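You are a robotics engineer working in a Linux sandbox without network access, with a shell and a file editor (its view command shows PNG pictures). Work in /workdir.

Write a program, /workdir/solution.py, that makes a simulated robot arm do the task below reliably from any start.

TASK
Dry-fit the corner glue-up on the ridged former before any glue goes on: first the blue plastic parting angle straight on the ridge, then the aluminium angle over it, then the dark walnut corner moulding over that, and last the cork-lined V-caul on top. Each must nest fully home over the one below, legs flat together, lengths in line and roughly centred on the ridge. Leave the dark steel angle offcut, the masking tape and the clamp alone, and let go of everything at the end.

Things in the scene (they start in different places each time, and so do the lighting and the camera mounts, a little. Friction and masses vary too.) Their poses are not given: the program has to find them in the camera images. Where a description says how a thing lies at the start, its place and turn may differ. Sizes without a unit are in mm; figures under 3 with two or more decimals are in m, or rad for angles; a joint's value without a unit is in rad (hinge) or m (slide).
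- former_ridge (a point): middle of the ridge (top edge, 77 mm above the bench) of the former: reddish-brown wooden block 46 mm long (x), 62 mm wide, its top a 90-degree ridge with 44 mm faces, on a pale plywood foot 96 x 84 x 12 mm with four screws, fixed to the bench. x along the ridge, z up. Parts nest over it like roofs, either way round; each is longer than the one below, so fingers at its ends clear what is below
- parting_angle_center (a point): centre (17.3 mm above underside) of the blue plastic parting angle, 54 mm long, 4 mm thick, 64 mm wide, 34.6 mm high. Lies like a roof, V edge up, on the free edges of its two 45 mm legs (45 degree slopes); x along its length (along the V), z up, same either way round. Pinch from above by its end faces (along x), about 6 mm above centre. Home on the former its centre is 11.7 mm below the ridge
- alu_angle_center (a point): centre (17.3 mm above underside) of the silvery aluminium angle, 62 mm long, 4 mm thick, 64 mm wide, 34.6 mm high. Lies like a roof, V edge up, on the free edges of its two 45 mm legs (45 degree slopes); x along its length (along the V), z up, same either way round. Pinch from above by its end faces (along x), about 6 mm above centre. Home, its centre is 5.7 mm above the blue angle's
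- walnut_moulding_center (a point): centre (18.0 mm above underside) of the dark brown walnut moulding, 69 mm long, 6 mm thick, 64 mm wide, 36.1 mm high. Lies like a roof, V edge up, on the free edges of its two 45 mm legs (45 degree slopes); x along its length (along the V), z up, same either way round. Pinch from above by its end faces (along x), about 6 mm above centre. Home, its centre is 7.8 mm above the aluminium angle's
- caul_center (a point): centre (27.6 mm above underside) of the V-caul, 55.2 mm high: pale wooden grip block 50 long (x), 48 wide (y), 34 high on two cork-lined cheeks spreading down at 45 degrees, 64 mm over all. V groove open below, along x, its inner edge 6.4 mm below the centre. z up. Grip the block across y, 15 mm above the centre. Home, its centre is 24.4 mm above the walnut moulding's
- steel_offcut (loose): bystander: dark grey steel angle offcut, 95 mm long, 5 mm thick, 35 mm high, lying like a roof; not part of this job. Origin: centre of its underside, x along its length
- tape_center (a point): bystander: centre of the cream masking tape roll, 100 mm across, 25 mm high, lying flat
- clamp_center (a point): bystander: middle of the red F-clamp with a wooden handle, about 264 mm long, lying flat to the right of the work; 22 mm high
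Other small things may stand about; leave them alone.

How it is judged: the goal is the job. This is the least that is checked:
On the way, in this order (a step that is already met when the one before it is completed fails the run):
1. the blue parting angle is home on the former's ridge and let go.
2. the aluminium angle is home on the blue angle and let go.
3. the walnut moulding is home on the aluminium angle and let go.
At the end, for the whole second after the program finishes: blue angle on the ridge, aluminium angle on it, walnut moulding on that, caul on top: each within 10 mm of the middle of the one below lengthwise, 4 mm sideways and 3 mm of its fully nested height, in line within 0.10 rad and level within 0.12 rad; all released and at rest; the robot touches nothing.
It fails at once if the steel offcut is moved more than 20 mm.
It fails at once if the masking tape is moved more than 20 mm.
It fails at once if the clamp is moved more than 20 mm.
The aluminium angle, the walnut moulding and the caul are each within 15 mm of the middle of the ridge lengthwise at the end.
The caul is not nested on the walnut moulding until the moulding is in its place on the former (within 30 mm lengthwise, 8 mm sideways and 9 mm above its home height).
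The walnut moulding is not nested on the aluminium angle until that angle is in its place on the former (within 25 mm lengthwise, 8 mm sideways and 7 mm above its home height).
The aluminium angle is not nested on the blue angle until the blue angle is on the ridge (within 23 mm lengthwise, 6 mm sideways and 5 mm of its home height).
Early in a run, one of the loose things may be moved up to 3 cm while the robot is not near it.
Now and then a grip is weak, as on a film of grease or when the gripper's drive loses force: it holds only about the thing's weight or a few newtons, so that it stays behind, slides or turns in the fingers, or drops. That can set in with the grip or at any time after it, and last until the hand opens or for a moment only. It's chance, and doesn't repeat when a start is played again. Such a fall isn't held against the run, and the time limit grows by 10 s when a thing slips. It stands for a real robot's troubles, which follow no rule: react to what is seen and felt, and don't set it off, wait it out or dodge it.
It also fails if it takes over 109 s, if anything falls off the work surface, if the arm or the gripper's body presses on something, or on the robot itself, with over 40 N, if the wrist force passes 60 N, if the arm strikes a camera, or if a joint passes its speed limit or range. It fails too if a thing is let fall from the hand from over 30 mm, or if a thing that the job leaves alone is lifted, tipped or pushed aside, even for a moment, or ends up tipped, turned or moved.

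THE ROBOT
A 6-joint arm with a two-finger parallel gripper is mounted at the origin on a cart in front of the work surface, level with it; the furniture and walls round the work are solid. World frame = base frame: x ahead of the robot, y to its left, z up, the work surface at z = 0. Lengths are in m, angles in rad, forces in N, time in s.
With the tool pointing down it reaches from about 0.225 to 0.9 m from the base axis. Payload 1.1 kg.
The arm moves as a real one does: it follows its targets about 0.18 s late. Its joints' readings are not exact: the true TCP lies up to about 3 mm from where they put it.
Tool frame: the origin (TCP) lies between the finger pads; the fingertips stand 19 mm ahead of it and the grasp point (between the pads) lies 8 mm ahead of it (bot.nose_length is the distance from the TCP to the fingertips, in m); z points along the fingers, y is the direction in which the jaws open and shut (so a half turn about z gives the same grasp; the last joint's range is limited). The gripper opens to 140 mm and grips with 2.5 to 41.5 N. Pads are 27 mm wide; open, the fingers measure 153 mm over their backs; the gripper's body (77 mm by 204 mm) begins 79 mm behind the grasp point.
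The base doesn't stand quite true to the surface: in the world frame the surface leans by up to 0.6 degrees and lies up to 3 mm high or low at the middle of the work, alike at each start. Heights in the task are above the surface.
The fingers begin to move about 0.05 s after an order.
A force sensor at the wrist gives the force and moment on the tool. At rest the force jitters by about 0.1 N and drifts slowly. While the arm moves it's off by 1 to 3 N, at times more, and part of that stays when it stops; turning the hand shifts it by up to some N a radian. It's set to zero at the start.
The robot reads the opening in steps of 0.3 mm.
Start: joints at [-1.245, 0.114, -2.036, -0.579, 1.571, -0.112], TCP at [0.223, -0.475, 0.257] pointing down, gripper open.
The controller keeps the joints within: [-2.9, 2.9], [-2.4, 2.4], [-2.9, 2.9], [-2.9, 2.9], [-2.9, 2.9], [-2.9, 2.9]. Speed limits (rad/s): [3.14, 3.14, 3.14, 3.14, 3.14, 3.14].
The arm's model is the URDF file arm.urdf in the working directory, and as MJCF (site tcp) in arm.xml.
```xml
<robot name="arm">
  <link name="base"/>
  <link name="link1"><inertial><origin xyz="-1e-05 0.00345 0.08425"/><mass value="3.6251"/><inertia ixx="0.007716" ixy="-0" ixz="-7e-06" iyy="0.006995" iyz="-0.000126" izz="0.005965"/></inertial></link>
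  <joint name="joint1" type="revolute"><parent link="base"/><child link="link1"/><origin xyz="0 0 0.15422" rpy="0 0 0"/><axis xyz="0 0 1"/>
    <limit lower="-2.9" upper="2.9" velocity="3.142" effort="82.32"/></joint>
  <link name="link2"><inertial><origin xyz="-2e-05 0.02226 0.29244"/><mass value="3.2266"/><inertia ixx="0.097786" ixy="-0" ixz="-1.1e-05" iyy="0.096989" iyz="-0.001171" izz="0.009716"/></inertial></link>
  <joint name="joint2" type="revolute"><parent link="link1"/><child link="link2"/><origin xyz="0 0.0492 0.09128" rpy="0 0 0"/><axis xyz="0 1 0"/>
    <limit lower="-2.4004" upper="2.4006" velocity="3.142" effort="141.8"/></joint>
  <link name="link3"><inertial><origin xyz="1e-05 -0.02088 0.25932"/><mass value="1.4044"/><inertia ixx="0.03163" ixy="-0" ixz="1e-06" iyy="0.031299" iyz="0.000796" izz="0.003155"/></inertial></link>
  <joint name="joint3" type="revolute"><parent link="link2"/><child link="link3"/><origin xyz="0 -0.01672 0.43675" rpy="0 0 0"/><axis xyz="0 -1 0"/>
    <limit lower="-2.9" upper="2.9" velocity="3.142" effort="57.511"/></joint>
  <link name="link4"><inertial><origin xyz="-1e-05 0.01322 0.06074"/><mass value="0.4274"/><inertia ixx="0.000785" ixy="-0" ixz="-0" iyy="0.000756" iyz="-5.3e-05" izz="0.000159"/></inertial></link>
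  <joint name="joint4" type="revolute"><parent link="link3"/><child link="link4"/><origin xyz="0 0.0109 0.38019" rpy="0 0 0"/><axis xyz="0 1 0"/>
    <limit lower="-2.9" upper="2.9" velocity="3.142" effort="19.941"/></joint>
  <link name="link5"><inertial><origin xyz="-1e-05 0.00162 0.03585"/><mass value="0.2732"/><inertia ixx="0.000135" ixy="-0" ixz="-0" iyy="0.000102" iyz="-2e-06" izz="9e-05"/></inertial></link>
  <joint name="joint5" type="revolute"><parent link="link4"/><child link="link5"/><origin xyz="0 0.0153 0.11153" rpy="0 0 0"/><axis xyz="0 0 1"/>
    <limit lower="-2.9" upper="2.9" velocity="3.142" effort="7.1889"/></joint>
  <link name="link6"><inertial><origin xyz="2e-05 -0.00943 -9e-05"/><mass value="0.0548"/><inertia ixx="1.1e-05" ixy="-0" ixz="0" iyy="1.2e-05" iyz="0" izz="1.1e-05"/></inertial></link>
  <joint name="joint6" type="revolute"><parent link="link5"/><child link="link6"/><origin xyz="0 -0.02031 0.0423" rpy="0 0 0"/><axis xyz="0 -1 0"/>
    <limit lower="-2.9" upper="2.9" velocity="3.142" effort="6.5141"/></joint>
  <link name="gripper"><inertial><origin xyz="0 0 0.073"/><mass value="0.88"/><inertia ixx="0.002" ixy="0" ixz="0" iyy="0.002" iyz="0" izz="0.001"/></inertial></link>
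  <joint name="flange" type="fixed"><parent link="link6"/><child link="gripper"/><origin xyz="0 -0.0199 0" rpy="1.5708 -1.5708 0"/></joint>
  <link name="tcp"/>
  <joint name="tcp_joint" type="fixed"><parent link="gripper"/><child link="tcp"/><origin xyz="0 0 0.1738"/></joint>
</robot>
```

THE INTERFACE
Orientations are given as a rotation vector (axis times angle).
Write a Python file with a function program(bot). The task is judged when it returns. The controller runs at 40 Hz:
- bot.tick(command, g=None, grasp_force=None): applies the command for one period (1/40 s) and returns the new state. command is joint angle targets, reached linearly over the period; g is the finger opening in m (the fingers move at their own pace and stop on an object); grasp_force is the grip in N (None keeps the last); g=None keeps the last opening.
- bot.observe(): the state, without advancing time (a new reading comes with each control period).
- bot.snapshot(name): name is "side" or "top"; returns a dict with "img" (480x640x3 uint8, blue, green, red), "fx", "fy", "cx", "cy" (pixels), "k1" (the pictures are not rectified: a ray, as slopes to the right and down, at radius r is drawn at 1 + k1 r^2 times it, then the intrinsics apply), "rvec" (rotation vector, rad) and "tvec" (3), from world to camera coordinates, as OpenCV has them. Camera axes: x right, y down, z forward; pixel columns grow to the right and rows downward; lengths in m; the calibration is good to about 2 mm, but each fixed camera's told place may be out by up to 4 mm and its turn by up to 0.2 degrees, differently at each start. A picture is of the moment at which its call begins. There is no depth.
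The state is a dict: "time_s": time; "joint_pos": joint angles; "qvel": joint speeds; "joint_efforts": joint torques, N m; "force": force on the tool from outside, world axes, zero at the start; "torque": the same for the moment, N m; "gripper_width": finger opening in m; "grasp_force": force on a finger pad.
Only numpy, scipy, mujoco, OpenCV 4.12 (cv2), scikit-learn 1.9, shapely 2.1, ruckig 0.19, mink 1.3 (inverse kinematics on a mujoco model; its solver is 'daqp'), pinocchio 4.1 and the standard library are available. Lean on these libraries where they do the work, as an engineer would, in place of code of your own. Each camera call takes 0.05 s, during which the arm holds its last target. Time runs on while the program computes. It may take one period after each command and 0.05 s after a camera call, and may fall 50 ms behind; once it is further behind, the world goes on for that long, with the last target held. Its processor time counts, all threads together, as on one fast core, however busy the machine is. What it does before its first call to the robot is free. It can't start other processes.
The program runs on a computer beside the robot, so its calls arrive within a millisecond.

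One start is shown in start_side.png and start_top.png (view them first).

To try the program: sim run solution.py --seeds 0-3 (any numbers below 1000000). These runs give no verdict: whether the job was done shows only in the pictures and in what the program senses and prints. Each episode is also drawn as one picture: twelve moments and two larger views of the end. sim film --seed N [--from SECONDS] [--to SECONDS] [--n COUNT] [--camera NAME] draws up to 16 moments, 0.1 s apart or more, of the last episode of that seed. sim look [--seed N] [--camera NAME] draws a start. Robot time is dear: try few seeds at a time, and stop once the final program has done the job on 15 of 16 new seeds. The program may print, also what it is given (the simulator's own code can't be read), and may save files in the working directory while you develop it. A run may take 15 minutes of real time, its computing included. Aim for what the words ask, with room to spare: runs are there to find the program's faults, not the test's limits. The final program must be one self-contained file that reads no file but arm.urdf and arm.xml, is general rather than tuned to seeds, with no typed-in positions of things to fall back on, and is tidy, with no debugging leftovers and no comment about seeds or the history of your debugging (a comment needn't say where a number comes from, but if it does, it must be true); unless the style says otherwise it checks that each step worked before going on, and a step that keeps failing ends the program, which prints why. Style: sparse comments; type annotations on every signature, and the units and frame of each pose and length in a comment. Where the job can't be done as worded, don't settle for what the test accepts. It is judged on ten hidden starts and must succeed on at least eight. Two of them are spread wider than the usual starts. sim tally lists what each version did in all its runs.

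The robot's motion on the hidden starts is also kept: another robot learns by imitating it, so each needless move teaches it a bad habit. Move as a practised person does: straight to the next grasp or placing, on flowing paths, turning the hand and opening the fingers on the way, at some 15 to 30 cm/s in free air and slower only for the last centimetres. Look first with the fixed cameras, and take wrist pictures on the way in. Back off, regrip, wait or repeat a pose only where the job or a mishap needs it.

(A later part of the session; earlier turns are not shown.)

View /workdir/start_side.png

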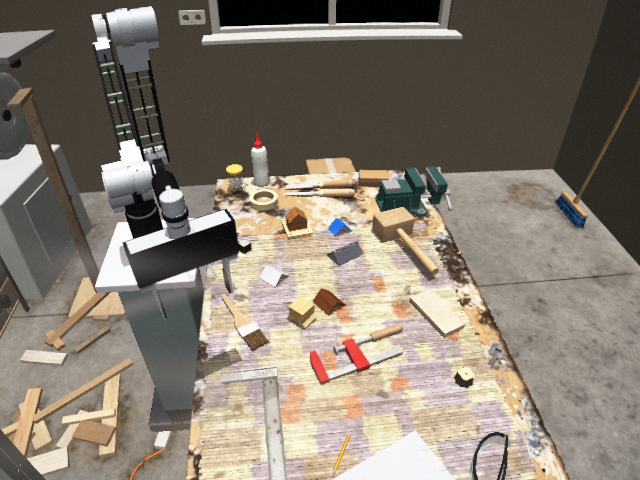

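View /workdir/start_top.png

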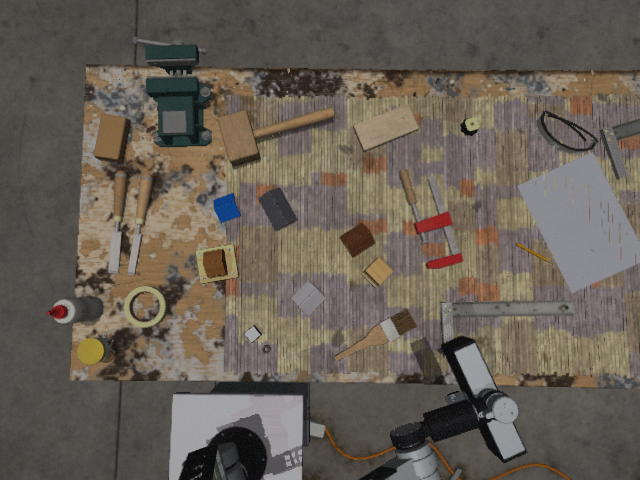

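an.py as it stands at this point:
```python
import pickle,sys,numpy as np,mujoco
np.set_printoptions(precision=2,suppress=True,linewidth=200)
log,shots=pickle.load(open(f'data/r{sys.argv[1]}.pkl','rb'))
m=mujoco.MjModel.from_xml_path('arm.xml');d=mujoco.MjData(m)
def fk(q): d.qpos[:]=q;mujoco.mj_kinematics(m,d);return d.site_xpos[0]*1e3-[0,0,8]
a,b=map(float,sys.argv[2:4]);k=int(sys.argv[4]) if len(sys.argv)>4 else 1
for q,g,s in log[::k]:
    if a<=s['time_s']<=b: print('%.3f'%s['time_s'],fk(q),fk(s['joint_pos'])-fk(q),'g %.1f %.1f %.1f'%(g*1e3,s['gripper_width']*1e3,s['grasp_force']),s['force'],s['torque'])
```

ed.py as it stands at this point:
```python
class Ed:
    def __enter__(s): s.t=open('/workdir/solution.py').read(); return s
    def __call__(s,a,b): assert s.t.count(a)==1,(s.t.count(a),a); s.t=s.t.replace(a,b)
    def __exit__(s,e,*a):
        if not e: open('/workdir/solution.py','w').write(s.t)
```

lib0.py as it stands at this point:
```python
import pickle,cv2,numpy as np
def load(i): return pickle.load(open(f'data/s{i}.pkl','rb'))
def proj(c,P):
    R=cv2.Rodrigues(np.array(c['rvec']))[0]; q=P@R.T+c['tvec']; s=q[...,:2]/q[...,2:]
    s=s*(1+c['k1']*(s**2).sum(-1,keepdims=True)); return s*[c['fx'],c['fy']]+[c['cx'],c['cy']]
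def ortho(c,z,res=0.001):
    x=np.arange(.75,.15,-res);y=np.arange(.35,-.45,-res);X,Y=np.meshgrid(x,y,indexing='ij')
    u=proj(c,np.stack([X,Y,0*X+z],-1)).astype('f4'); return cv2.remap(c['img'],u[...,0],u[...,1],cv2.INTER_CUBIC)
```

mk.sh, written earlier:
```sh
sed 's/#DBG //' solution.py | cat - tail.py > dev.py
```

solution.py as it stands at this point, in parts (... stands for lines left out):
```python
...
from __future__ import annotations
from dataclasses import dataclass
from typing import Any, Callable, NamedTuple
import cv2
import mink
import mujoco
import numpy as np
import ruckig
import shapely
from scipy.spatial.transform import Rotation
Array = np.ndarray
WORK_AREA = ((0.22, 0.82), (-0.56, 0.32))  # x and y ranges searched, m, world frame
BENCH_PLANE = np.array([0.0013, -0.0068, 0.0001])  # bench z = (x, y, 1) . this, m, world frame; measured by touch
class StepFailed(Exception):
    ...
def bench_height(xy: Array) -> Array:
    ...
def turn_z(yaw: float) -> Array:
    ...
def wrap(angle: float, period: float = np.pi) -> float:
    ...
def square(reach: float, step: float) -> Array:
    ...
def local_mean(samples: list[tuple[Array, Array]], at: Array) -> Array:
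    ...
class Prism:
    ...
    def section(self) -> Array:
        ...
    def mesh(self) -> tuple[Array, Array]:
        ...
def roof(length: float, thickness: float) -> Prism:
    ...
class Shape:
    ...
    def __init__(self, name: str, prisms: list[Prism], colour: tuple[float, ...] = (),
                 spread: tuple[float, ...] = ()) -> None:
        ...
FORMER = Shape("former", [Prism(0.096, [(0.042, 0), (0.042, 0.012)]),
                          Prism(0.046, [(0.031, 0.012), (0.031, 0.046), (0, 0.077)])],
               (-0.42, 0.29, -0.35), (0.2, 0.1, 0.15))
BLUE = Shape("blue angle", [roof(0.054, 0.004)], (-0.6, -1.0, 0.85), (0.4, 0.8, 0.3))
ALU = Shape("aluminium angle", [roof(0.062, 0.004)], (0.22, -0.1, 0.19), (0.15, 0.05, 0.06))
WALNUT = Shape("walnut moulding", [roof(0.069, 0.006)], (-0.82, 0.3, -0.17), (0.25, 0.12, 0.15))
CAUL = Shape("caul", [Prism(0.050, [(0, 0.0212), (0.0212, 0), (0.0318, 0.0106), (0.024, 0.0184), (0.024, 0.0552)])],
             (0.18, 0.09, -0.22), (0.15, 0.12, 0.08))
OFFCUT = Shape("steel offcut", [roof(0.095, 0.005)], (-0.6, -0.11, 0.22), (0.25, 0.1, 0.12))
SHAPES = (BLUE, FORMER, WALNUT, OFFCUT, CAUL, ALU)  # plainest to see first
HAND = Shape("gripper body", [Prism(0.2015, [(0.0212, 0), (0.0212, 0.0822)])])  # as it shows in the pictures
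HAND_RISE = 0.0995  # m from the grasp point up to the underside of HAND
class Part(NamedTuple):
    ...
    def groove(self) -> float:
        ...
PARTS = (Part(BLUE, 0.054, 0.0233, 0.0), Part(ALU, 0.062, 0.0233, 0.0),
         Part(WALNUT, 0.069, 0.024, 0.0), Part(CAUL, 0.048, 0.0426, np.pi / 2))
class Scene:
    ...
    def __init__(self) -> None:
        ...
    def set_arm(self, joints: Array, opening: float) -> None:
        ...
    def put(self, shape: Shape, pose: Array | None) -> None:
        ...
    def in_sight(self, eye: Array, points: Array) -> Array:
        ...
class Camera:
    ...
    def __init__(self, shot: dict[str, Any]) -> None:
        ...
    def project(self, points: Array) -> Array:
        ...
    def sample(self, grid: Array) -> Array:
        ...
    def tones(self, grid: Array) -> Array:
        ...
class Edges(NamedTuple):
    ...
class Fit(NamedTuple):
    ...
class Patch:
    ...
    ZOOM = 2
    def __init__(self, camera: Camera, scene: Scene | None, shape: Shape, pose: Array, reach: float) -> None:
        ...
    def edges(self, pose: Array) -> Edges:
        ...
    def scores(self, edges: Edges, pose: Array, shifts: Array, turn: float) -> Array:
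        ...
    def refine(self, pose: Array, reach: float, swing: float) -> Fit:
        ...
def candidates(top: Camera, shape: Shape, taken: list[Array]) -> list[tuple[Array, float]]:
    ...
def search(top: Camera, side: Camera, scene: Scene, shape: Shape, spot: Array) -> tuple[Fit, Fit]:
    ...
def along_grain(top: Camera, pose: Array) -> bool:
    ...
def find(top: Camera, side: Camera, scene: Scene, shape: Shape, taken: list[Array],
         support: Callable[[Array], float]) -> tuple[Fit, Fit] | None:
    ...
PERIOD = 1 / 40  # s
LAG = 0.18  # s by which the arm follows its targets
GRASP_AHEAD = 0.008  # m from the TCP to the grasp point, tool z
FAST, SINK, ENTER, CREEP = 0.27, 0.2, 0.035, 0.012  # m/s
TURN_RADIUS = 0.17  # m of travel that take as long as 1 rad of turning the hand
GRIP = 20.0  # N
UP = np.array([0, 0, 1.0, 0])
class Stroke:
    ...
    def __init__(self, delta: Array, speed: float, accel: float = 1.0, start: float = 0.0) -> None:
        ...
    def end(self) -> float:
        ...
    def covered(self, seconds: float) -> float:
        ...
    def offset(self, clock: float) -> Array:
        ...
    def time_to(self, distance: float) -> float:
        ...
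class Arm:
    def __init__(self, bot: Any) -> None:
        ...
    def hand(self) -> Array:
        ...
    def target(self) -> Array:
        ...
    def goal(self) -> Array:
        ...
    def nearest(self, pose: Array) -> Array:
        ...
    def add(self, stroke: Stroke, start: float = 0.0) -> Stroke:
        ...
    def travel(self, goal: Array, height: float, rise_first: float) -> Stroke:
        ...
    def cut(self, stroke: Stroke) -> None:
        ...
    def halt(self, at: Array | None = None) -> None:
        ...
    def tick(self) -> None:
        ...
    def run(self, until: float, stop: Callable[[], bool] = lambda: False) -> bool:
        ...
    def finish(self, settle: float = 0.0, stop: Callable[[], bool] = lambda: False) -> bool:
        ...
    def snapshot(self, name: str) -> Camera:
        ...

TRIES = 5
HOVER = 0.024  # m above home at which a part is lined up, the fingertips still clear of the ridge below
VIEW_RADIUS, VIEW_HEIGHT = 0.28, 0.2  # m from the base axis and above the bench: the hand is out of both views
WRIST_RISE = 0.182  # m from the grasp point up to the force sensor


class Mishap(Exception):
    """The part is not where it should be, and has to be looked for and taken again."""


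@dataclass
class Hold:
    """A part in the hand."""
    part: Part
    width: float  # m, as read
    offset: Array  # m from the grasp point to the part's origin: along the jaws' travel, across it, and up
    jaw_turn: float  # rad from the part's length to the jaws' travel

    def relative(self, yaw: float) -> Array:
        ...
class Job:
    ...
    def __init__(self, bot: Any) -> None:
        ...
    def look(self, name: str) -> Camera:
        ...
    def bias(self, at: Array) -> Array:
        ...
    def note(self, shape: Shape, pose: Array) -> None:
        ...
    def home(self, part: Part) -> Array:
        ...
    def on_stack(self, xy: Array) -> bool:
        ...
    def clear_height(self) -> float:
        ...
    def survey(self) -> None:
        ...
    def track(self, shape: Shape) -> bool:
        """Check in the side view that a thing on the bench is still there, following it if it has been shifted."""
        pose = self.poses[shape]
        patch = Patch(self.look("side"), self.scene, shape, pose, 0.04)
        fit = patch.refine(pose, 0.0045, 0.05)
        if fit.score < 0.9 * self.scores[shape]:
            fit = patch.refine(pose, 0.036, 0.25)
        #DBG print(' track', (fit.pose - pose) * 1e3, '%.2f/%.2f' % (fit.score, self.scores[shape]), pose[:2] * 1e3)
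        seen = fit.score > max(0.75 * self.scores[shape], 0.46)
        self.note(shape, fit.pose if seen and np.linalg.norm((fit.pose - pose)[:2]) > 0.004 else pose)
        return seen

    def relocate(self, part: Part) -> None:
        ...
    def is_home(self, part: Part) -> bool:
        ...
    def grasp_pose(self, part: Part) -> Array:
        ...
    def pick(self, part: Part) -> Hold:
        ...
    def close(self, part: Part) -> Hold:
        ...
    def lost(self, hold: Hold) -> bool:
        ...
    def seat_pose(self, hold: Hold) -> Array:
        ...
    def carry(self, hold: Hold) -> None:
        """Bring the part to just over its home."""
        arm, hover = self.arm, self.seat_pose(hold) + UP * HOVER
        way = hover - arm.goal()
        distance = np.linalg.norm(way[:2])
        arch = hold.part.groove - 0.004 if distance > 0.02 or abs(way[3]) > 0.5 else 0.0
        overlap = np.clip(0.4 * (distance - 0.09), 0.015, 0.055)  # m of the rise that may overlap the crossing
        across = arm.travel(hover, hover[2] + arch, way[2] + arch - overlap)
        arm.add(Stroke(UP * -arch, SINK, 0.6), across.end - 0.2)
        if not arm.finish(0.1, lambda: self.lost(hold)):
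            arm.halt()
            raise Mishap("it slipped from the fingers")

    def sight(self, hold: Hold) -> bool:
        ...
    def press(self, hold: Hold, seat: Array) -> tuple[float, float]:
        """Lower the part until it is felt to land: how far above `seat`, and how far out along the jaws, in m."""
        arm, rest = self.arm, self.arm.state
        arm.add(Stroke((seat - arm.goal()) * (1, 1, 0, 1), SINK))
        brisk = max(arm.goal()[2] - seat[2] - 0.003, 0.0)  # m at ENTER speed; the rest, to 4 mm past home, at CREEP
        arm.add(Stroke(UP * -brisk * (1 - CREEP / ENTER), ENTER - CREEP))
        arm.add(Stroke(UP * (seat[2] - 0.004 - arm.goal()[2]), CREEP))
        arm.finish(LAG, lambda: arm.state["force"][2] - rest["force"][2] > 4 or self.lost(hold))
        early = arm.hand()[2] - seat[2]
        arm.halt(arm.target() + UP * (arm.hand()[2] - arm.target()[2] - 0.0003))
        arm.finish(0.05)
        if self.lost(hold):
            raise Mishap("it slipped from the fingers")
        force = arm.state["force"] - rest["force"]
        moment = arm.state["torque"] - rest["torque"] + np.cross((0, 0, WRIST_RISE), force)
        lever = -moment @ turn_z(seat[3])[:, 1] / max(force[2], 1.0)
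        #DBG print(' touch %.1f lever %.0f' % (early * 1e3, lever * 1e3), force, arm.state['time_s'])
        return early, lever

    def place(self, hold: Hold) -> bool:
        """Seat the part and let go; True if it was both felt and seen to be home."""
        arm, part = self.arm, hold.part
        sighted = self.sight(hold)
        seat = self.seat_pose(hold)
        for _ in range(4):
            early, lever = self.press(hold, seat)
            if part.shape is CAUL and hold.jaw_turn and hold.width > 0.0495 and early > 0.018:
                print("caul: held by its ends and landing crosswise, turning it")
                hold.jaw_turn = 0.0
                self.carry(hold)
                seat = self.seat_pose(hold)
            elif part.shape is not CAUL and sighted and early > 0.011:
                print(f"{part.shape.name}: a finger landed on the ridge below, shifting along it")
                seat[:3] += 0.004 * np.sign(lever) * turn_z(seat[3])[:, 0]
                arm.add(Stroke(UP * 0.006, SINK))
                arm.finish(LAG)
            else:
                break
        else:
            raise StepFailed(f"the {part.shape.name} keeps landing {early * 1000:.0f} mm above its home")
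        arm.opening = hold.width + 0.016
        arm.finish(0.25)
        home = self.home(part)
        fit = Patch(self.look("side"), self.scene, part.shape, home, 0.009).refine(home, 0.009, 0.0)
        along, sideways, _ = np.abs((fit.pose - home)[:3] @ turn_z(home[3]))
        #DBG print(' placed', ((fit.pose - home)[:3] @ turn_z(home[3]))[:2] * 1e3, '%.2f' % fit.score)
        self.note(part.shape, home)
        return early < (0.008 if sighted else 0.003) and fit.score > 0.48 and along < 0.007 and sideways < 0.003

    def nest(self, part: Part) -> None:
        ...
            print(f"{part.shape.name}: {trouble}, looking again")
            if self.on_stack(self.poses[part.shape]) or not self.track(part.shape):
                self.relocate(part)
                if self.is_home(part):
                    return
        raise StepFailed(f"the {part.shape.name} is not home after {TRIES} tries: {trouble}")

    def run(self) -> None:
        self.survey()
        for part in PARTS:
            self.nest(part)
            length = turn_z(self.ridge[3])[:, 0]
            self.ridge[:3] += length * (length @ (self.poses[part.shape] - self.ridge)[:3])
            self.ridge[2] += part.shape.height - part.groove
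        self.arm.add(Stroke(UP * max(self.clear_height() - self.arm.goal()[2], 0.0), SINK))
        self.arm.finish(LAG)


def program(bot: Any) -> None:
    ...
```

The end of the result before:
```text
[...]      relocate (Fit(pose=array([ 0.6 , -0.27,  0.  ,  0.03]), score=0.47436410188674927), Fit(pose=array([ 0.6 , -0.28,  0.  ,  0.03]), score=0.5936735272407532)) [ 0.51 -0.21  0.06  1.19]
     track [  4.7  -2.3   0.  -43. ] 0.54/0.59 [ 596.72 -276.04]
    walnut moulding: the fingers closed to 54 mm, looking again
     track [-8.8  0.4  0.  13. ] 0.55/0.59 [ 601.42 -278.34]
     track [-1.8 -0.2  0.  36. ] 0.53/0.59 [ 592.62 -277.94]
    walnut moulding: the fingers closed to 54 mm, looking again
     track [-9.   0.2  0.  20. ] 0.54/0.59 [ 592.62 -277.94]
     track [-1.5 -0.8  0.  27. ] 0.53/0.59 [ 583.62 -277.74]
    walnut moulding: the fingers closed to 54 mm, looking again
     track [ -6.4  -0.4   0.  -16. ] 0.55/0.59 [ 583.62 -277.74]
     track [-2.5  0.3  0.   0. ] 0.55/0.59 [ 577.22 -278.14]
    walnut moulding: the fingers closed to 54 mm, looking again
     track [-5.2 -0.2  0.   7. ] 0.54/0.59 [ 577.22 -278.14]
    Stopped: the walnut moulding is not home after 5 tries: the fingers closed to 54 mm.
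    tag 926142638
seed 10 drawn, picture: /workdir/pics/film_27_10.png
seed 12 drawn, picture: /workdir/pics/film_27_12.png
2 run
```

```bash
cd /workdir; python - <<'E'
import pickle,cv2,numpy as np,solution as S
log,shots=pickle.load(open('data/r926142638.pkl','rb'))
i=[k for k,s in enumerate(shots) if s[0]=='top'][-1];T=[]
for k in (i,i+1,len(shots)-1):
    c=S.Camera(shots[k][2]);m=np.round(c.project(np.array([.6,-.27,.02])))
    T.append(cv2.resize(cv2.getRectSubPix(c.image,(81,81),tuple(m)),None,fx=6,fy=6,interpolation=cv2.INTER_CUBIC))
cv2.imwrite('pics/z.png',np.hstack(T))
E
python an.py 926142638 25.2 26 2
```

View /workdir/pics/z.png

```text
25.208 [ 549.48 -220.13  135.84] [ 39.55 -15.78  -1.39] g 54.0 68.8 20.0 [ 1.2  -0.32 -1.24] [ 0.02 -0.02 -0.01]
25.258 [ 538.13 -215.13  135.84] [ 39.24 -15.62  -1.19] g 54.0 68.8 20.0 [ 0.2  -0.1  -0.69] [ 0.03 -0.01 -0.03]
25.308 [ 528.55 -210.91  135.84] [ 36.92 -14.61  -0.98] g 54.0 68.8 20.0 [ 0.81 -1.15 -0.4 ] [ 0.03  0.01 -0.02]
25.358 [ 521.23 -207.68  135.84] [ 32.54 -12.68  -0.81] g 72.8 68.8 20.0 [ 0.9  -1.67 -0.86] [ 0.04  0.03 -0.02]
25.408 [ 516.2  -205.47  135.65] [ 26.78 -10.15  -0.38] g 72.8 71.3 0.0 [ 0.42 -0.64  0.09] [ 0.07  0.04 -0.03]
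25.458 [ 513.43 -204.25  134.43] [20.19 -7.25  1.09] g 54.0 72.4 0.0 [-0.6  -1.38  0.61] [ 0.06  0.06 -0.03]
25.508 [ 512.43 -203.81  131.73] [13.64 -4.35  3.87] g 54.0 71.0 0.0 [-1.06 -0.8   1.26] [ 0.07  0.06 -0.03]
25.558 [ 512.3  -203.75  127.6 ] [ 8.3  -2.    7.66] g 54.0 64.0 0.0 [-0.46 -0.48  1.29] [ 0.08  0.06 -0.03]
25.608 [ 512.3  -203.75  125.2 ] [ 4.87 -0.54  8.93] g 87.0 57.5 0.0 [-0.09 -0.43  0.83] [ 0.06  0.07 -0.02]
25.658 [ 512.3  -203.75  125.2 ] [3.   0.1  6.84] g 87.0 57.7 0.0 [ 0.02 -0.15  0.86] [ 0.05  0.03 -0.01]
25.708 [ 512.3  -203.75  125.2 ] [1.82 0.36 4.3 ] g 87.0 64.8 0.0 [ 0.12 -0.54  0.18] [ 0.07  0.02 -0.03]
25.758 [ 512.3  -203.75  125.2 ] [0.98 0.49 2.09] g 87.0 74.5 0.0 [ 0.09 -1.17 -0.35] [ 0.05  0.   -0.02]
25.808 [ 512.3  -203.75  125.2 ] [0.53 0.45 0.75] g 87.0 82.4 0.0 [ 0.05 -0.65 -0.01] [ 0.05 -0.01 -0.04]
25.858 [ 512.3  -203.75  125.2 ] [0.38 0.32 0.17] g 87.0 85.4 0.0 [ 0.18 -0.6   0.03] [ 0.04  0.01 -0.03]
25.908 [ 512.3  -203.75  125.2 ] [0.35 0.17 0.04] g 87.0 86.4 0.0 [ 0.25 -0.54  0.14] [ 0.04  0.   -0.02]
```

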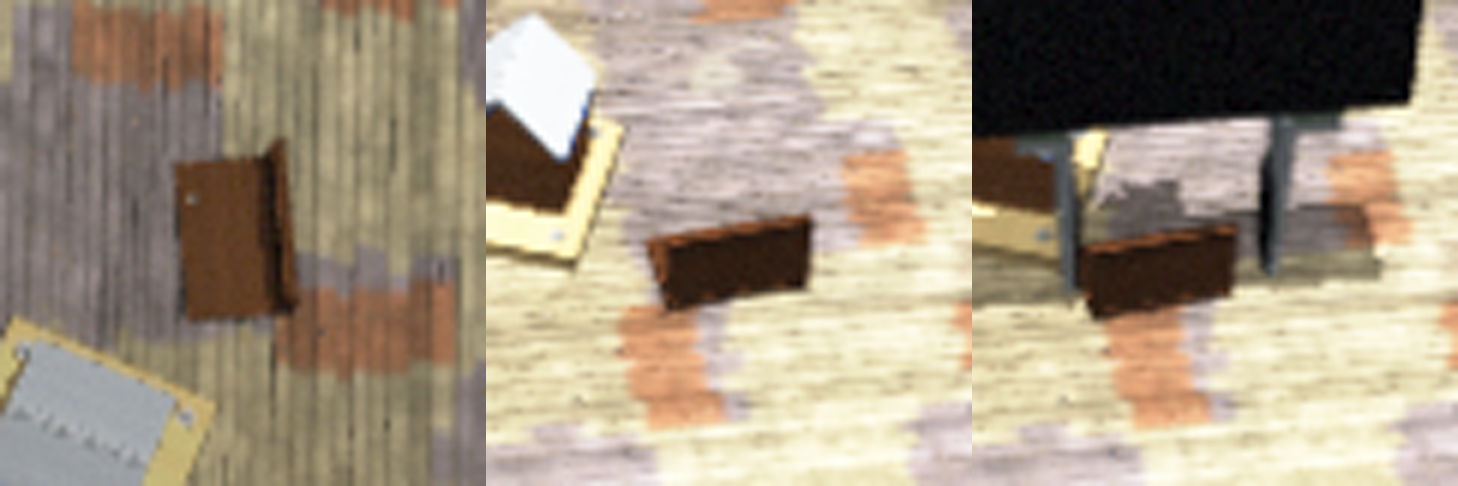

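```bash
cd /workdir; python - <<'E'
from ed import Ed
with Ed() as rep:
    rep('''class Mishap(Exception):
    """The part is not where it should be, and has to be looked for and taken again."""
''','''class Mishap(Exception):
    """The part is not where it should be, and has to be looked for and taken again."""


class Slip(Mishap):
    """The part has left the fingers."""
''')
    rep.t=rep.t.replace('raise Mishap("it slipped','raise Slip("it slipped')
    rep('''        self.note(shape, fit.pose if seen and np.linalg.norm((fit.pose - pose)[:2]) > 0.004 else pose)
''','''        shifted = np.linalg.norm((fit.pose - pose)[:2]) > 0.004 or abs(fit.pose[3] - pose[3]) > 0.055
        self.note(shape, fit.pose if seen and shifted else pose)
''')
    a=rep.t.index('    def nest(');b=rep.t.index('    def run(self) -> None:\n        self.survey')
    rep.t=rep.t[:a]+'''    def left_behind(self, shape: Shape) -> bool:
        """Whether a part that slipped as it was lifted is seen still lying under the hand."""
        pose = self.poses[shape]
        return np.linalg.norm((self.arm.hand() - pose)[:2]) < 0.03 and not self.on_stack(pose) and self.track(shape)

    def nest(self, part: Part) -> None:
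        for _ in range(TRIES):
            try:
                hold = self.pick(part)
                self.carry(hold)
                self.place(hold)
                return
            except Mishap as mishap:
                trouble = mishap
            print(f"{part.shape.name}: {trouble}, looking again")
            self.arm.opening = max(self.arm.opening, part.width + 0.018)
            self.arm.finish(0.3)
            if not (isinstance(trouble, Slip) and self.left_behind(part.shape)):
                self.relocate(part)
                if self.is_home(part):
                    return
        raise StepFailed(f"the {part.shape.name} is not home after {TRIES} tries: {trouble}")

'''+rep.t[b:]
    rep('''    def place(self, hold: Hold) -> bool:
        """Seat the part and let go; True if it was both felt and seen to be home."""''','''    def place(self, hold: Hold) -> None:
        """Seat the part, let go, and check that it was both felt and seen to be home."""''')
    rep('''        return early < (0.008 if sighted else 0.003) and fit.score > 0.48 and along < 0.007 and sideways < 0.003
''','''        if early > (0.008 if sighted else 0.003) or fit.score < 0.45 or along > 0.007 or sideways > 0.003:
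            raise Mishap("it may not be fully home")
''')
E
sh mk.sh; sim run dev.py --seeds 20-27 | grep -v drawn | cut -c1-150
```

```text
seed 20: ran (3.03 s, 1.43 s of it while the program computed)
  peaks (forces smoothed over 0.04 s; joint_speed as a share of its limit): {'wrist_N': 0.02, 'joint_speed': 0.0}
  printed:
    Stopped: cannot see the aluminium angle.
    tag 1509936793
seed 21: ran (27.65 s, 0.4 s of it while the program computed)
  peaks (forces smoothed over 0.04 s; joint_speed as a share of its limit): {'wrist_N': 11.41, 'joint_speed': 0.4}
  printed:
     track [  0.8   0.3   0.  -20. ] 0.85/0.85 [ 524.08 -100.57]
     held [ 1.4 -1.8] 0.69 chi 0.9 off [ 0.05  1.63 -0.62] w 53.9 grip 20 bias [-4.39 -7.73]
     touch -0.3 lever 10 [-7.18  2.75  9.65] 6.675
     placed [0.58 0.63] 0.79
     track [  0.5  -1.1   0.  -23. ] 0.63/0.60 [464.46  62.91]
     held [-2.8 -2.7] 0.49 chi 2.8 off [ 0.49 -1.72 -2.32] w 61.8 grip 20 bias [-4.95 -7.68]
     touch 2.2 lever -7 [-6.44  3.24  9.17] 13.325
     placed [-1.38 -0.15] 0.60
     track [ 1.2 -1.6  0.   0. ] 0.70/0.73 [ 495.56 -255.37]
     held [-2.  -1.7] 0.57 chi 1.3 off [ 0.33 -1.29 -1.52] w 68.8 grip 20 bias [-5.22 -7.63]
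     touch -0.1 lever -0 [-7.26  1.99  9.73] 18.975
     placed [0.3  1.61] 0.65
     track [19.8 -1.5  0.   0. ] 0.54/0.60 [604.99  33.44]
     held [ 1. -2.] 0.61 chi 1.9 off [ 0.87  0.09 -0.89] w 49.3 grip 19 bias [-5.35 -8.3 ]
     touch 6.1 lever -51 [-4.93  2.37  8.99] 25.275
     placed [4.65 0.36] 0.61
    All four parts are home.
    tag 1180623173
seed 22: ran (27.67 s, 0.65 s of it while the program computed)
  peaks (forces smoothed over 0.04 s; joint_speed as a share of its limit): {'wrist_N': 19.47, 'joint_speed': 0.46}
  printed:
     track [ 0.3 -0.3  0.  -7. ] 0.80/0.82 [462.21  66.91]
     held [-0.3 -1.5] 0.75 chi 0.2 off [ 0.12 -0.11 -0.83] w 53.7 grip 20 bias [-1.94 -1.48]
     touch 3.7 lever -12 [-11.94  -0.5   17.44] 6.975
     placed [-0.13 -0.18] 0.78
     track [  0.5   0.8   0.  -20. ] 0.69/0.72 [493.71 -70.11]
     held [2.3 0.8] 0.60 chi 1.1 off [0.06 1.96 0.44] w 61.8 grip 20 bias [-1.8  -1.35]
     touch 1.2 lever -16 [-4.49 -0.37 10.45] 12.725
     placed [-1.13 -0.85] 0.63
     track [-0.3  0.   0.  -7. ] 0.67/0.70 [ 642.3 -305.5]
     held [1.8 1.5] 0.62 chi 0.8 off [-0.03  1.44  0.82] w 68.8 grip 20 bias [-1.79 -1.35]
     touch 1.3 lever -21 [-5.91 -0.62  9.06] 19.425
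     placed [-0.89 -0.58] 0.59
     track [ -0.2   0.5   0.  -57. ] 0.54/0.53 [664.71 -80.27]
     held [-0.1 -0.7] 0.49 chi 0.0 off [ 0.03  0.18 -0.31] w 48.8 grip 20 bias [-1.77 -1.43]
     touch 0.5 lever 34 [-5.56  0.37  9.12] 25.275
     placed [ 4.26 -0.59] 0.55
    All four parts are home.
    tag 2384604857
seed 23: ran (28.76 s, 0.56 s of it while the program computed)
  peaks (forces smoothed over 0.04 s; joint_speed as a share of its limit): {'wrist_N': 13.59, 'joint_speed': 0.53}
  printed:
     track [ 0.2 -0.5  0.   7. ] 0.81/0.82 [465.96  61.74]
     held [ 0.2 -1.7] 0.83 chi 0.4 off [ 0.18  0.39 -1.  ] w 53.7 grip 20 bias [-1.77 -2.1 ]
     touch 3.2 lever 12 [-3.18  1.99  7.19] 7.4833
     placed [-0.69  0.78] 0.82
     track [-1.5 -2.   0.   0. ] 0.56/0.55 [618.62  56.66]
     held [-0.8 -2.2] 0.69 chi 1.0 off [ 0.36 -0.44 -1.52] w 62.1 grip 20 bias [-1.67 -1.6 ]
     touch 2.4 lever -18 [-8.28  4.62 13.02] 14.2333
     placed [-1.06  0.39] 0.71
     track [ 0.  -0.5  0.  30. ] 0.72/0.73 [ 689.98 -145.15]
     held [-0.8 -1. ] 0.69 chi 0.4 off [ 0.21 -0.59 -0.79] w 69.1 grip 20 bias [-1.83 -1.86]
     touch 1.2 lever 12 [-7.38  3.2   9.71] 20.3333
     placed [-0.88  0.47] 0.61
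     track [-13.3 -10.8   0.   -7. ] 0.65/0.65 [ 591.72 -325.58]
     held [1.  1.2] 0.68 chi 0.5 off [-0.34 -1.    0.35] w 48.2 grip 20 bias [-1.83 -1.76]
     touch 0.8 lever 27 [-5.51  5.49 12.31] 26.3333
     placed [0.91 0.42] 0.72
    All four parts are home.
    tag 1299811739
seed 24: ran (3.23 s, 1.62 s of it while the program computed)
  peaks (forces smoothed over 0.04 s; joint_speed as a share of its limit): {'wrist_N': 0.02, 'joint_speed': 0.0}
  printed:
    Stopped: cannot see the caul.
    tag 3915970887
seed 25: ran (28.11 s, 0.63 s of it while the program computed)
  peaks (forces smoothed over 0.04 s; joint_speed as a share of its limit): {'wrist_N': 20.91, 'joint_speed': 0.46}
  printed:
     track [ 0.  -0.2  0.   0. ] 0.82/0.82 [ 480.97 -301.86]
     held [0.5 0.5] 0.83 chi 0.1 off [-0.08  0.44  0.34] w 53.7 grip 20 bias [0.66 4.38]
     touch 0.7 lever -11 [-10.03   5.77  20.3 ] 6.0833
     placed [1.31 1.24] 0.83
     track [  0.5   1.9   0.  -13. ] 0.69/0.68 [450.8   44.39]
     held [-2.5 -1.5] 0.70 chi 1.9 off [ 0.3  -2.22 -1.09] w 62.1 grip 20 bias [0.82 4.53]
     touch 3.1 lever -30 [-10.05   5.16  19.98] 12.1333
     placed [-0.67  0.39] 0.71
     track [0. 0. 0. 0.] 0.73/0.74 [ 609.62 -367.04]
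     held [0.7 0.6] 0.75 chi 0.2 off [-0.1   0.62  0.42] w 68.8 grip 20 bias [0.83 4.09]
     touch 0.7 lever -4 [-10.47   5.63  19.66] 18.4333
     placed [0.9  2.48] 0.66
     track [-23.2   2.2   0.   57. ] 0.51/0.57 [623.14  66.46]
     held [1.3 3. ] 0.58 chi 1.9 off [-0.66 -1.6   1.04] w 48.2 grip 20 bias [0.85 4.06]
     touch 5.5 lever 28 [-6.3   0.4  11.63] 25.7083
     placed [1.43 0.55] 0.55
    All four parts are home.
    tag 3483971324
seed 26: ran (29.18 s, 0.38 s of it while the program computed)
  peaks (forces smoothed over 0.04 s; joint_speed as a share of its limit): {'wrist_N': 13.57, 'joint_speed': 0.46}
  printed:
     track [-0.5 -2.2  0.  43. ] 0.82/0.83 [472.12  45.25]
     held [ 1. -2.] 0.79 chi 0.8 off [ 0.26  1.08 -1.13] w 53.7 grip 20 bias [-2.82 -7.18]
     touch 4.3 lever 8 [-3.94 -0.59  6.91] 6.6083
     placed [ 2.03 -0.98] 0.83
     track [-26.9   3.3   0.   -3. ] 0.66/0.64 [ 479.14 -351.89]
     held [1.3 0.3] 0.66 chi 0.4 off [0.08 1.14 0.12] w 61.8 grip 20 bias [-2.88 -6.66]
     touch 0.4 lever -17 [-8.79 -0.96 11.99] 14.5333
     placed [ 2.67 -2.66] 0.69
     track [ 0.   0.1  0.  27. ] 0.72/0.75 [ 460.45 -124.26]
     held [1.3 1.3] 0.69 chi 0.4 off [-0.01  1.04  0.66] w 68.8 grip 20 bias [-2.76 -6.41]
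     touch 1.3 lever 10 [-7.49  0.43 11.52] 20.5083
     placed [ 0.02 -1.24] 0.66
     track [  0.5   0.2   0.  -13. ] 0.64/0.67 [ 575.79 -222.31]
     held [0.7 0.2] 0.57 chi 0.3 off [ 0.33 -0.4   0.36] w 48.0 grip 20 bias [-2.77 -6.77]
     touch 1.3 lever -49 [-8.64 -0.58 12.2 ] 26.7833
     placed [2.11 0.24] 0.64
    All four parts are home.
    tag 964771315
seed 27: ran (32.22 s, 0.37 s of it while the program computed)
  peaks (forces smoothed over 0.04 s; joint_speed as a share of its limit): {'wrist_N': 20.92, 'joint_speed': 0.4}
  printed:
     track [  0.3   0.6   0.  -30. ] 0.80/0.78 [628.94  41.63]
    blue angle: it slipped from the fingers, looking again
     track [ -0.2   4.2   0.  -44. ] 0.79/0.78 [628.94  41.63]
     track [ 0.  -0.2  0.  13. ] 0.79/0.78 [628.74  45.83]
    blue angle: it slipped from the fingers, looking again
     track [ -0.8  -1.2   0.  -20. ] 0.80/0.78 [628.74  45.83]
     track [ -1.2  -1.4   0.  -13. ] 0.80/0.78 [628.74  45.83]
     held [ 1.8 -0.3] 0.83 chi 0.7 off [-0.06  1.62  0.02] w 53.7 grip 20 bias [ 1.56 -2.19]
     touch 4.3 lever 16 [-1.99 -0.83 11.68] 10.7667
     placed [ 3.77 -0.39] 0.85
     track [ 13.8 -15.7   0.    7. ] 0.66/0.68 [ 549.07 -214.29]
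     held [2.2 3. ] 0.68 chi 2.0 off [-0.32  1.78  1.84] w 61.8 grip 20 bias [ 1.59 -1.72]
     touch 2.2 lever -8 [-8.18 -1.72 17.3 ] 17.5417
     placed [ 2.95 -0.37] 0.72
     track [  0.7   0.2   0.  -27. ] 0.76/0.76 [433.28 -58.96]
     held [1.5 2.5] 0.71 chi 1.1 off [-0.25  1.19  1.49] w 68.8 grip 20 bias [ 1.63 -1.56]
     touch 2.3 lever 1 [-8.53 -0.73 16.5 ] 23.4417
     placed [-0.11  0.49] 0.66
     track [-0.2 -0.6  0.   0. ] 0.62/0.61 [ 659.42 -173.98]
     held [-1.   1.5] 0.64 chi 1.1 off [0.67 0.04 0.77] w 48.0 grip 20 bias [ 1.7 -1.4]
     touch 1.4 lever 37 [-12.53  -0.82  20.13] 29.8167
     placed [1.76 0.39] 0.60
    All four parts are home.
    tag 1013643591
8 run
```

```bash
cd /workdir; cat > ds.py <<'E'
import pickle,glob,os
for f in glob.glob('data/r*.pkl'):
    log,sh=pickle.load(open(f,'rb'))
    pickle.dump({'top':sh[0][2],'side':sh[1][2],'st':sh[0][1]},open('data/s'+os.path.basename(f)[1:],'wb'))
E
python ds.py; python - <<'E'
import solution as S,numpy as np,cv2
from lib0 import *
np.set_printoptions(precision=3,suppress=True,linewidth=200)
sc=S.Scene();T=[]
for s in (1509936793,3915970887):
    d=load(s);top,side=S.Camera(d['top']),S.Camera(d['side']);sc.set_arm(d['st']['joint_pos'],.14);tk=[]
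    for sh in S.SHAPES: sc.put(sh,None)
    for sh in S.SHAPES:
        if sh in(S.ALU,S.CAUL):
            for xy,m in S.candidates(top,sh,tk):
                f=S.search(top,side,sc,sh,np.append(xy,0));print(sh.name,xy,'%.1f %.2f %.2f'%(m,f[0].score,f[1].score),f[0].pose)
        f=S.find(top,side,sc,sh,tk,S.bench_height)
        if f: tk.append(f[0].pose)
    T.append(np.hstack([cv2.resize(d['top']['img'][140:350,150:450],None,fx=2.8,fy=2.8,interpolation=cv2.INTER_CUBIC),cv2.resize(d['side']['img'][170:380,180:460],None,fx=2.8,fy=2.8,interpolation=cv2.INTER_CUBIC)]))
cv2.imwrite('pics/z.png',np.vstack(T))
E
python an.py 1013643591 3.0 7 3 | cut -c1-100
```

View /workdir/pics/z.png

```text
caul [ 0.463 -0.212] 1.2 0.61 0.65 [ 0.461 -0.206  0.     0.722]
caul [0.751 0.319] 2.2 0.39 0.32 [ 0.745  0.325  0.    -0.138]
caul [0.727 0.112] 2.3 0.31 0.29 [0.727 0.11  0.    1.699]
caul [0.787 0.316] 2.6 0.32 0.21 [0.8   0.318 0.    3.034]
caul [0.445 0.205] 2.6 0.27 0.30 [0.43  0.186 0.    1.454]
caul [0.727 0.151] 2.8 0.28 0.30 [0.723 0.164 0.    0.036]
aluminium angle [ 0.244 -0.56 ] 2.2 0.00 0.42 [ 0.221 -0.577  0.    -0.161]
aluminium angle [0.817 0.169] 2.5 0.44 0.35 [0.822 0.173 0.    0.054]
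aluminium angle [0.22  0.157] 3.6 0.24 0.00 [ 0.214  0.147  0.    -0.118]
aluminium angle [0.466 0.319] 3.7 0.32 0.48 [0.469 0.329 0.    0.   ]
aluminium angle [ 0.334 -0.524] 4.6 0.30 0.45 [ 0.348 -0.522  0.     0.03 ]
aluminium angle [0.502 0.316] 4.8 0.27 0.48 [ 0.479  0.329  0.    -0.01 ]
caul [0.724 0.115] 2.1 0.31 0.29 [0.724 0.109 0.    1.609]
caul [0.724 0.154] 2.6 0.29 0.34 [0.722 0.157 0.    1.691]
caul [0.442 0.217] 2.7 0.22 0.35 [0.436 0.198 0.    2.649]
caul [ 0.703 -0.098] 2.7 0.37 0.60 [ 0.701 -0.105  0.     0.564]
caul [0.817 0.07 ] 3.2 0.24 0.25 [0.839 0.076 0.    1.531]
caul [0.772 0.013] 3.3 0.28 0.27 [ 0.748 -0.005  0.     3.446]
aluminium angle [ 0.538 -0.143] 0.4 0.61 0.68 [ 0.538 -0.143  0.     0.43 ]
aluminium angle [ 0.238 -0.56 ] 0.6 0.00 0.41 [ 0.221 -0.577  0.    -0.161]
aluminium angle [0.505 0.319] 2.7 0.26 0.55 [ 0.493  0.313  0.    -0.124]
aluminium angle [0.466 0.319] 3.1 0.33 0.54 [0.464 0.335 0.    0.211]
aluminium angle [0.226 0.166] 3.7 0.27 0.36 [0.21  0.155 0.    1.54 ]
aluminium angle [ 0.349 -0.509] 3.8 0.37 0.42 [ 0.346 -0.527  0.     0.037]
3.042 [615.5   27.6  122.13] [-25.36 -33.27   9.68] g 72.0 72.1 0.0 [0.67 0.27 0.2 ] [ 0.07 -0.01  0
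3.117 [622.63  36.73 112.2 ] [-20.35 -27.19  16.85] g 72.0 72.1 0.0 [0.94 1.53 0.66] [ 0.1  -0.03 -0
3.192 [626.83  42.1   94.04] [-14.58 -19.39  28.93] g 72.0 72.1 0.0 [0.46 2.56 0.34] [ 0.12 -0.04  0
3.317 [627.36  43.13  74.04] [-4.65 -6.21 31.19] g 72.0 72.1 0.0 [ 0.81  2.86 -0.03] [ 0.13 -0.02  0
3.392 [627.66  44.4   59.07] [-2.32 -3.77 33.04] g 72.0 72.1 0.0 [ 0.66  2.63 -0.24] [ 0.1  -0.02  0
3.467 [627.7   44.56  45.49] [-0.58 -1.95 32.45] g 72.0 72.1 0.0 [0.5  2.42 0.42] [ 0.1  -0.03  0.  
3.542 [627.7   44.56  35.15] [ 0.28 -0.84 28.33] g 72.0 72.1 0.0 [-0.05  2.22 -0.42] [ 0.09 -0.01  0
3.617 [627.7   44.56  28.19] [ 0.16 -0.36 21.71] g 72.0 72.1 0.0 [-0.24  1.66 -1.26] [ 0.09 -0.01  0
3.692 [627.7   44.56  24.6 ] [-0.12 -0.19 14.27] g 72.0 72.1 0.0 [-0.66  1.43 -0.34] [ 0.07 -0.    0
3.767 [627.7   44.56  23.92] [-0.26 -0.15  7.25] g 72.0 72.1 0.0 [ 0.48  1.99 -0.28] [ 0.08 -0.04  0
3.842 [627.7   44.56  23.92] [-0.24 -0.15  2.99] g 72.0 72.1 0.0 [-0.14  2.07 -0.14] [ 0.08 -0.01  0
3.917 [627.7   44.56  23.92] [ 0.03 -0.12  1.5 ] g 39.0 72.1 0.0 [-0.22  2.09 -0.09] [ 0.08 -0.01  0
3.992 [627.7   44.56  23.92] [ 0.29 -0.09  1.25] g 39.0 63.1 0.0 [0.02 2.37 0.12] [ 0.07 -0.    0.01
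4.067 [627.7   44.56  23.92] [ 0.42 -0.06  1.2 ] g 39.0 54.2 19.8 [-0.03  1.91  0.21] [0.07 0.01 0.0
4.142 [627.7   44.56  23.92] [ 0.46 -0.04  1.09] g 39.0 54.2 19.8 [-0.28  2.19  0.6 ] [0.07 0.03 0.0
4.217 [627.7   44.56  24.49] [ 0.49 -0.03  0.43] g 39.0 54.2 19.8 [-0.45  2.13  1.7 ] [0.05 0.08 0.0
4.292 [627.7   44.56  28.4 ] [ 0.42 -0.04 -3.62] g 39.0 53.9 2.9 [-0.28  2.    0.32] [0.05 0.01 0.01
4.367 [627.7   44.56  37.78] [  0.17  -0.03 -12.79] g 39.0 53.9 1.9 [ 0.15  2.45 -0.55] [ 0.09 -0.03
4.442 [627.7   44.56  52.67] [ -0.87  -0.01 -24.82] g 39.0 53.9 1.8 [-0.14  2.24 -1.24] [ 0.09 -0.  
4.517 [627.7   44.56  71.18] [ -1.41   0.01 -34.95] g 39.0 53.9 1.8 [ 0.22  2.74 -0.69] [ 0.1  -0.02
4.592 [627.7   44.56  89.98] [ -1.76   0.01 -40.31] g 39.0 47.4 0.0 [ 0.21  2.6  -0.4 ] [ 0.07 -0.01
4.667 [627.7   44.56  89.98] [ -1.16   0.01 -23.18] g 72.0 43.4 0.0 [0.19 1.9  0.36] [0.08 0.   0.01
4.742 [627.7   44.56  89.98] [ 0.54 -0.03 -8.15] g 72.0 55.3 0.0 [0.46 1.42 1.24] [ 0.08 -0.02  0.01
4.817 [627.7   44.56  89.98] [ 0.93 -0.04 -1.56] g 72.0 67.7 0.0 [0.09 2.15 1.13] [ 0.07 -0.02  0.02
4.892 [627.7   44.56  89.98] [ 0.02 -0.02 -0.87] g 72.0 71.3 0.0 [-0.19  1.78  0.6 ] [0.08 0.   0.02
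5.017 [627.7   44.72  89.98] [-0.73 -0.16 -1.42] g 72.0 71.8 0.0 [0.19 2.16 0.33] [ 0.08 -0.01  0.02
5.092 [627.67  46.11  89.67] [-0.69 -1.52 -1.09] g 72.0 72.1 0.0 [0.11 1.87 0.16] [ 0.07 -0.01  0.02
5.167 [627.62  48.46  85.25] [-0.48 -3.41  3.48] g 72.0 72.1 0.0 [0.2  1.97 0.52] [ 0.06 -0.02  0.01
5.292 [627.5   48.65  74.83] [ 0.13 -1.43 12.94] g 72.0 72.1 0.0 [0.22 2.5  0.5 ] [ 0.08 -0.    0.02
5.367 [627.49  48.64  63.16] [ 1.32 -0.44 21.25] g 72.0 72.1 0.0 [0.6  2.04 0.79] [ 0.08 -0.01  0.01
5.442 [627.49  48.64  49.96] [ 1.67 -0.05 26.71] g 72.0 72.1 0.0 [0.34 2.03 0.79] [ 0.07 -0.02  0.01
5.517 [627.49  48.64  38.47] [ 1.12  0.03 26.69] g 72.0 72.1 0.0 [-0.11  1.35 -0.48] [ 0.07 -0.02  0
5.592 [627.49  48.64  30.3 ] [ 0.49  0.05 22.18] g 72.0 72.1 0.0 [ 0.16  1.29 -0.06] [ 0.07 -0.02  0
5.667 [627.49  48.64  25.5 ] [-0.07  0.05 15.43] g 72.0 72.1 0.0 [ 1.04  1.9  -0.08] [ 0.06 -0.02  0
5.742 [627.49  48.64  23.97] [-0.45  0.06  8.22] g 72.0 72.1 0.0 [-0.24  1.86 -0.46] [ 0.07 -0.01  0
5.817 [627.49  48.64  23.92] [-0.55  0.06  3.01] g 72.0 72.1 0.0 [ 0.25  1.35 -0.45] [ 0.07 -0.02  0
5.892 [627.49  48.64  23.92] [-0.31  0.06  0.98] g 39.0 72.1 0.0 [ 0.05  2.   -0.  ] [ 0.09 -0.01  0
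5.967 [627.49  48.64  23.92] [0.07 0.05 0.74] g 39.0 67.2 0.0 [0.27 2.08 0.03] [ 0.08 -0.02  0.01]
6.042 [627.49  48.64  23.92] [0.32 0.05 0.89] g 39.0 54.5 20.0 [ 0.23  1.66 -0.  ] [ 0.04 -0.01  0. 
6.117 [627.49  48.64  23.92] [0.4  0.05 0.92] g 39.0 54.5 19.6 [0.19 2.08 0.1 ] [ 0.09 -0.02  0.01]
6.192 [627.49  48.64  24.49] [0.4  0.05 0.24] g 39.0 54.5 19.6 [-0.05  1.97  0.55] [0.09 0.01 0.02]
6.267 [627.49  48.64  28.4 ] [ 0.36  0.05 -3.75] g 39.0 53.9 6.3 [0.22 1.52 0.05] [ 0.03 -0.01  0.01
6.342 [627.49  48.64  37.78] [  0.08   0.05 -12.88] g 39.0 53.9 0.9 [ 0.46  1.97 -0.33] [ 0.06 -0.04
6.417 [627.49  48.64  52.67] [ -0.8    0.07 -24.71] g 39.0 53.9 0.8 [-0.01  1.96 -1.3 ] [ 0.07 -0.  
6.492 [627.49  48.64  71.16] [ -1.33   0.08 -34.8 ] g 39.0 53.9 0.8 [-0.12  1.88 -1.42] [ 0.09 -0.03
6.567 [627.49  48.64  89.94] [ -1.68   0.08 -40.15] g 39.0 46.3 0.0 [-0.17  3.07 -1.01] [ 0.07 -0.01
6.642 [627.49  48.64  89.94] [ -1.12   0.08 -23.06] g 72.0 43.1 0.0 [-1.01  2.39 -0.07] [0.08 0.01 0
6.717 [627.49  48.64  89.94] [ 0.57  0.06 -8.06] g 72.0 55.0 0.0 [0.12 1.82 1.24] [ 0.08 -0.02  0.  
6.792 [627.49  48.64  89.94] [ 0.95  0.04 -1.48] g 72.0 67.7 0.0 [0.49 1.7  0.88] [ 0.07 -0.01  0.02
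6.867 [627.49  48.64  89.94] [ 0.03  0.06 -0.82] g 72.0 71.0 0.0 [-0.    2.   -0.13] [ 0.07 -0.    0
6.992 [627.43  48.69  89.38] [-0.66  0.02 -0.81] g 72.0 71.8 0.0 [-0.06  2.18  0.16] [ 0.09 -0.02  0
```

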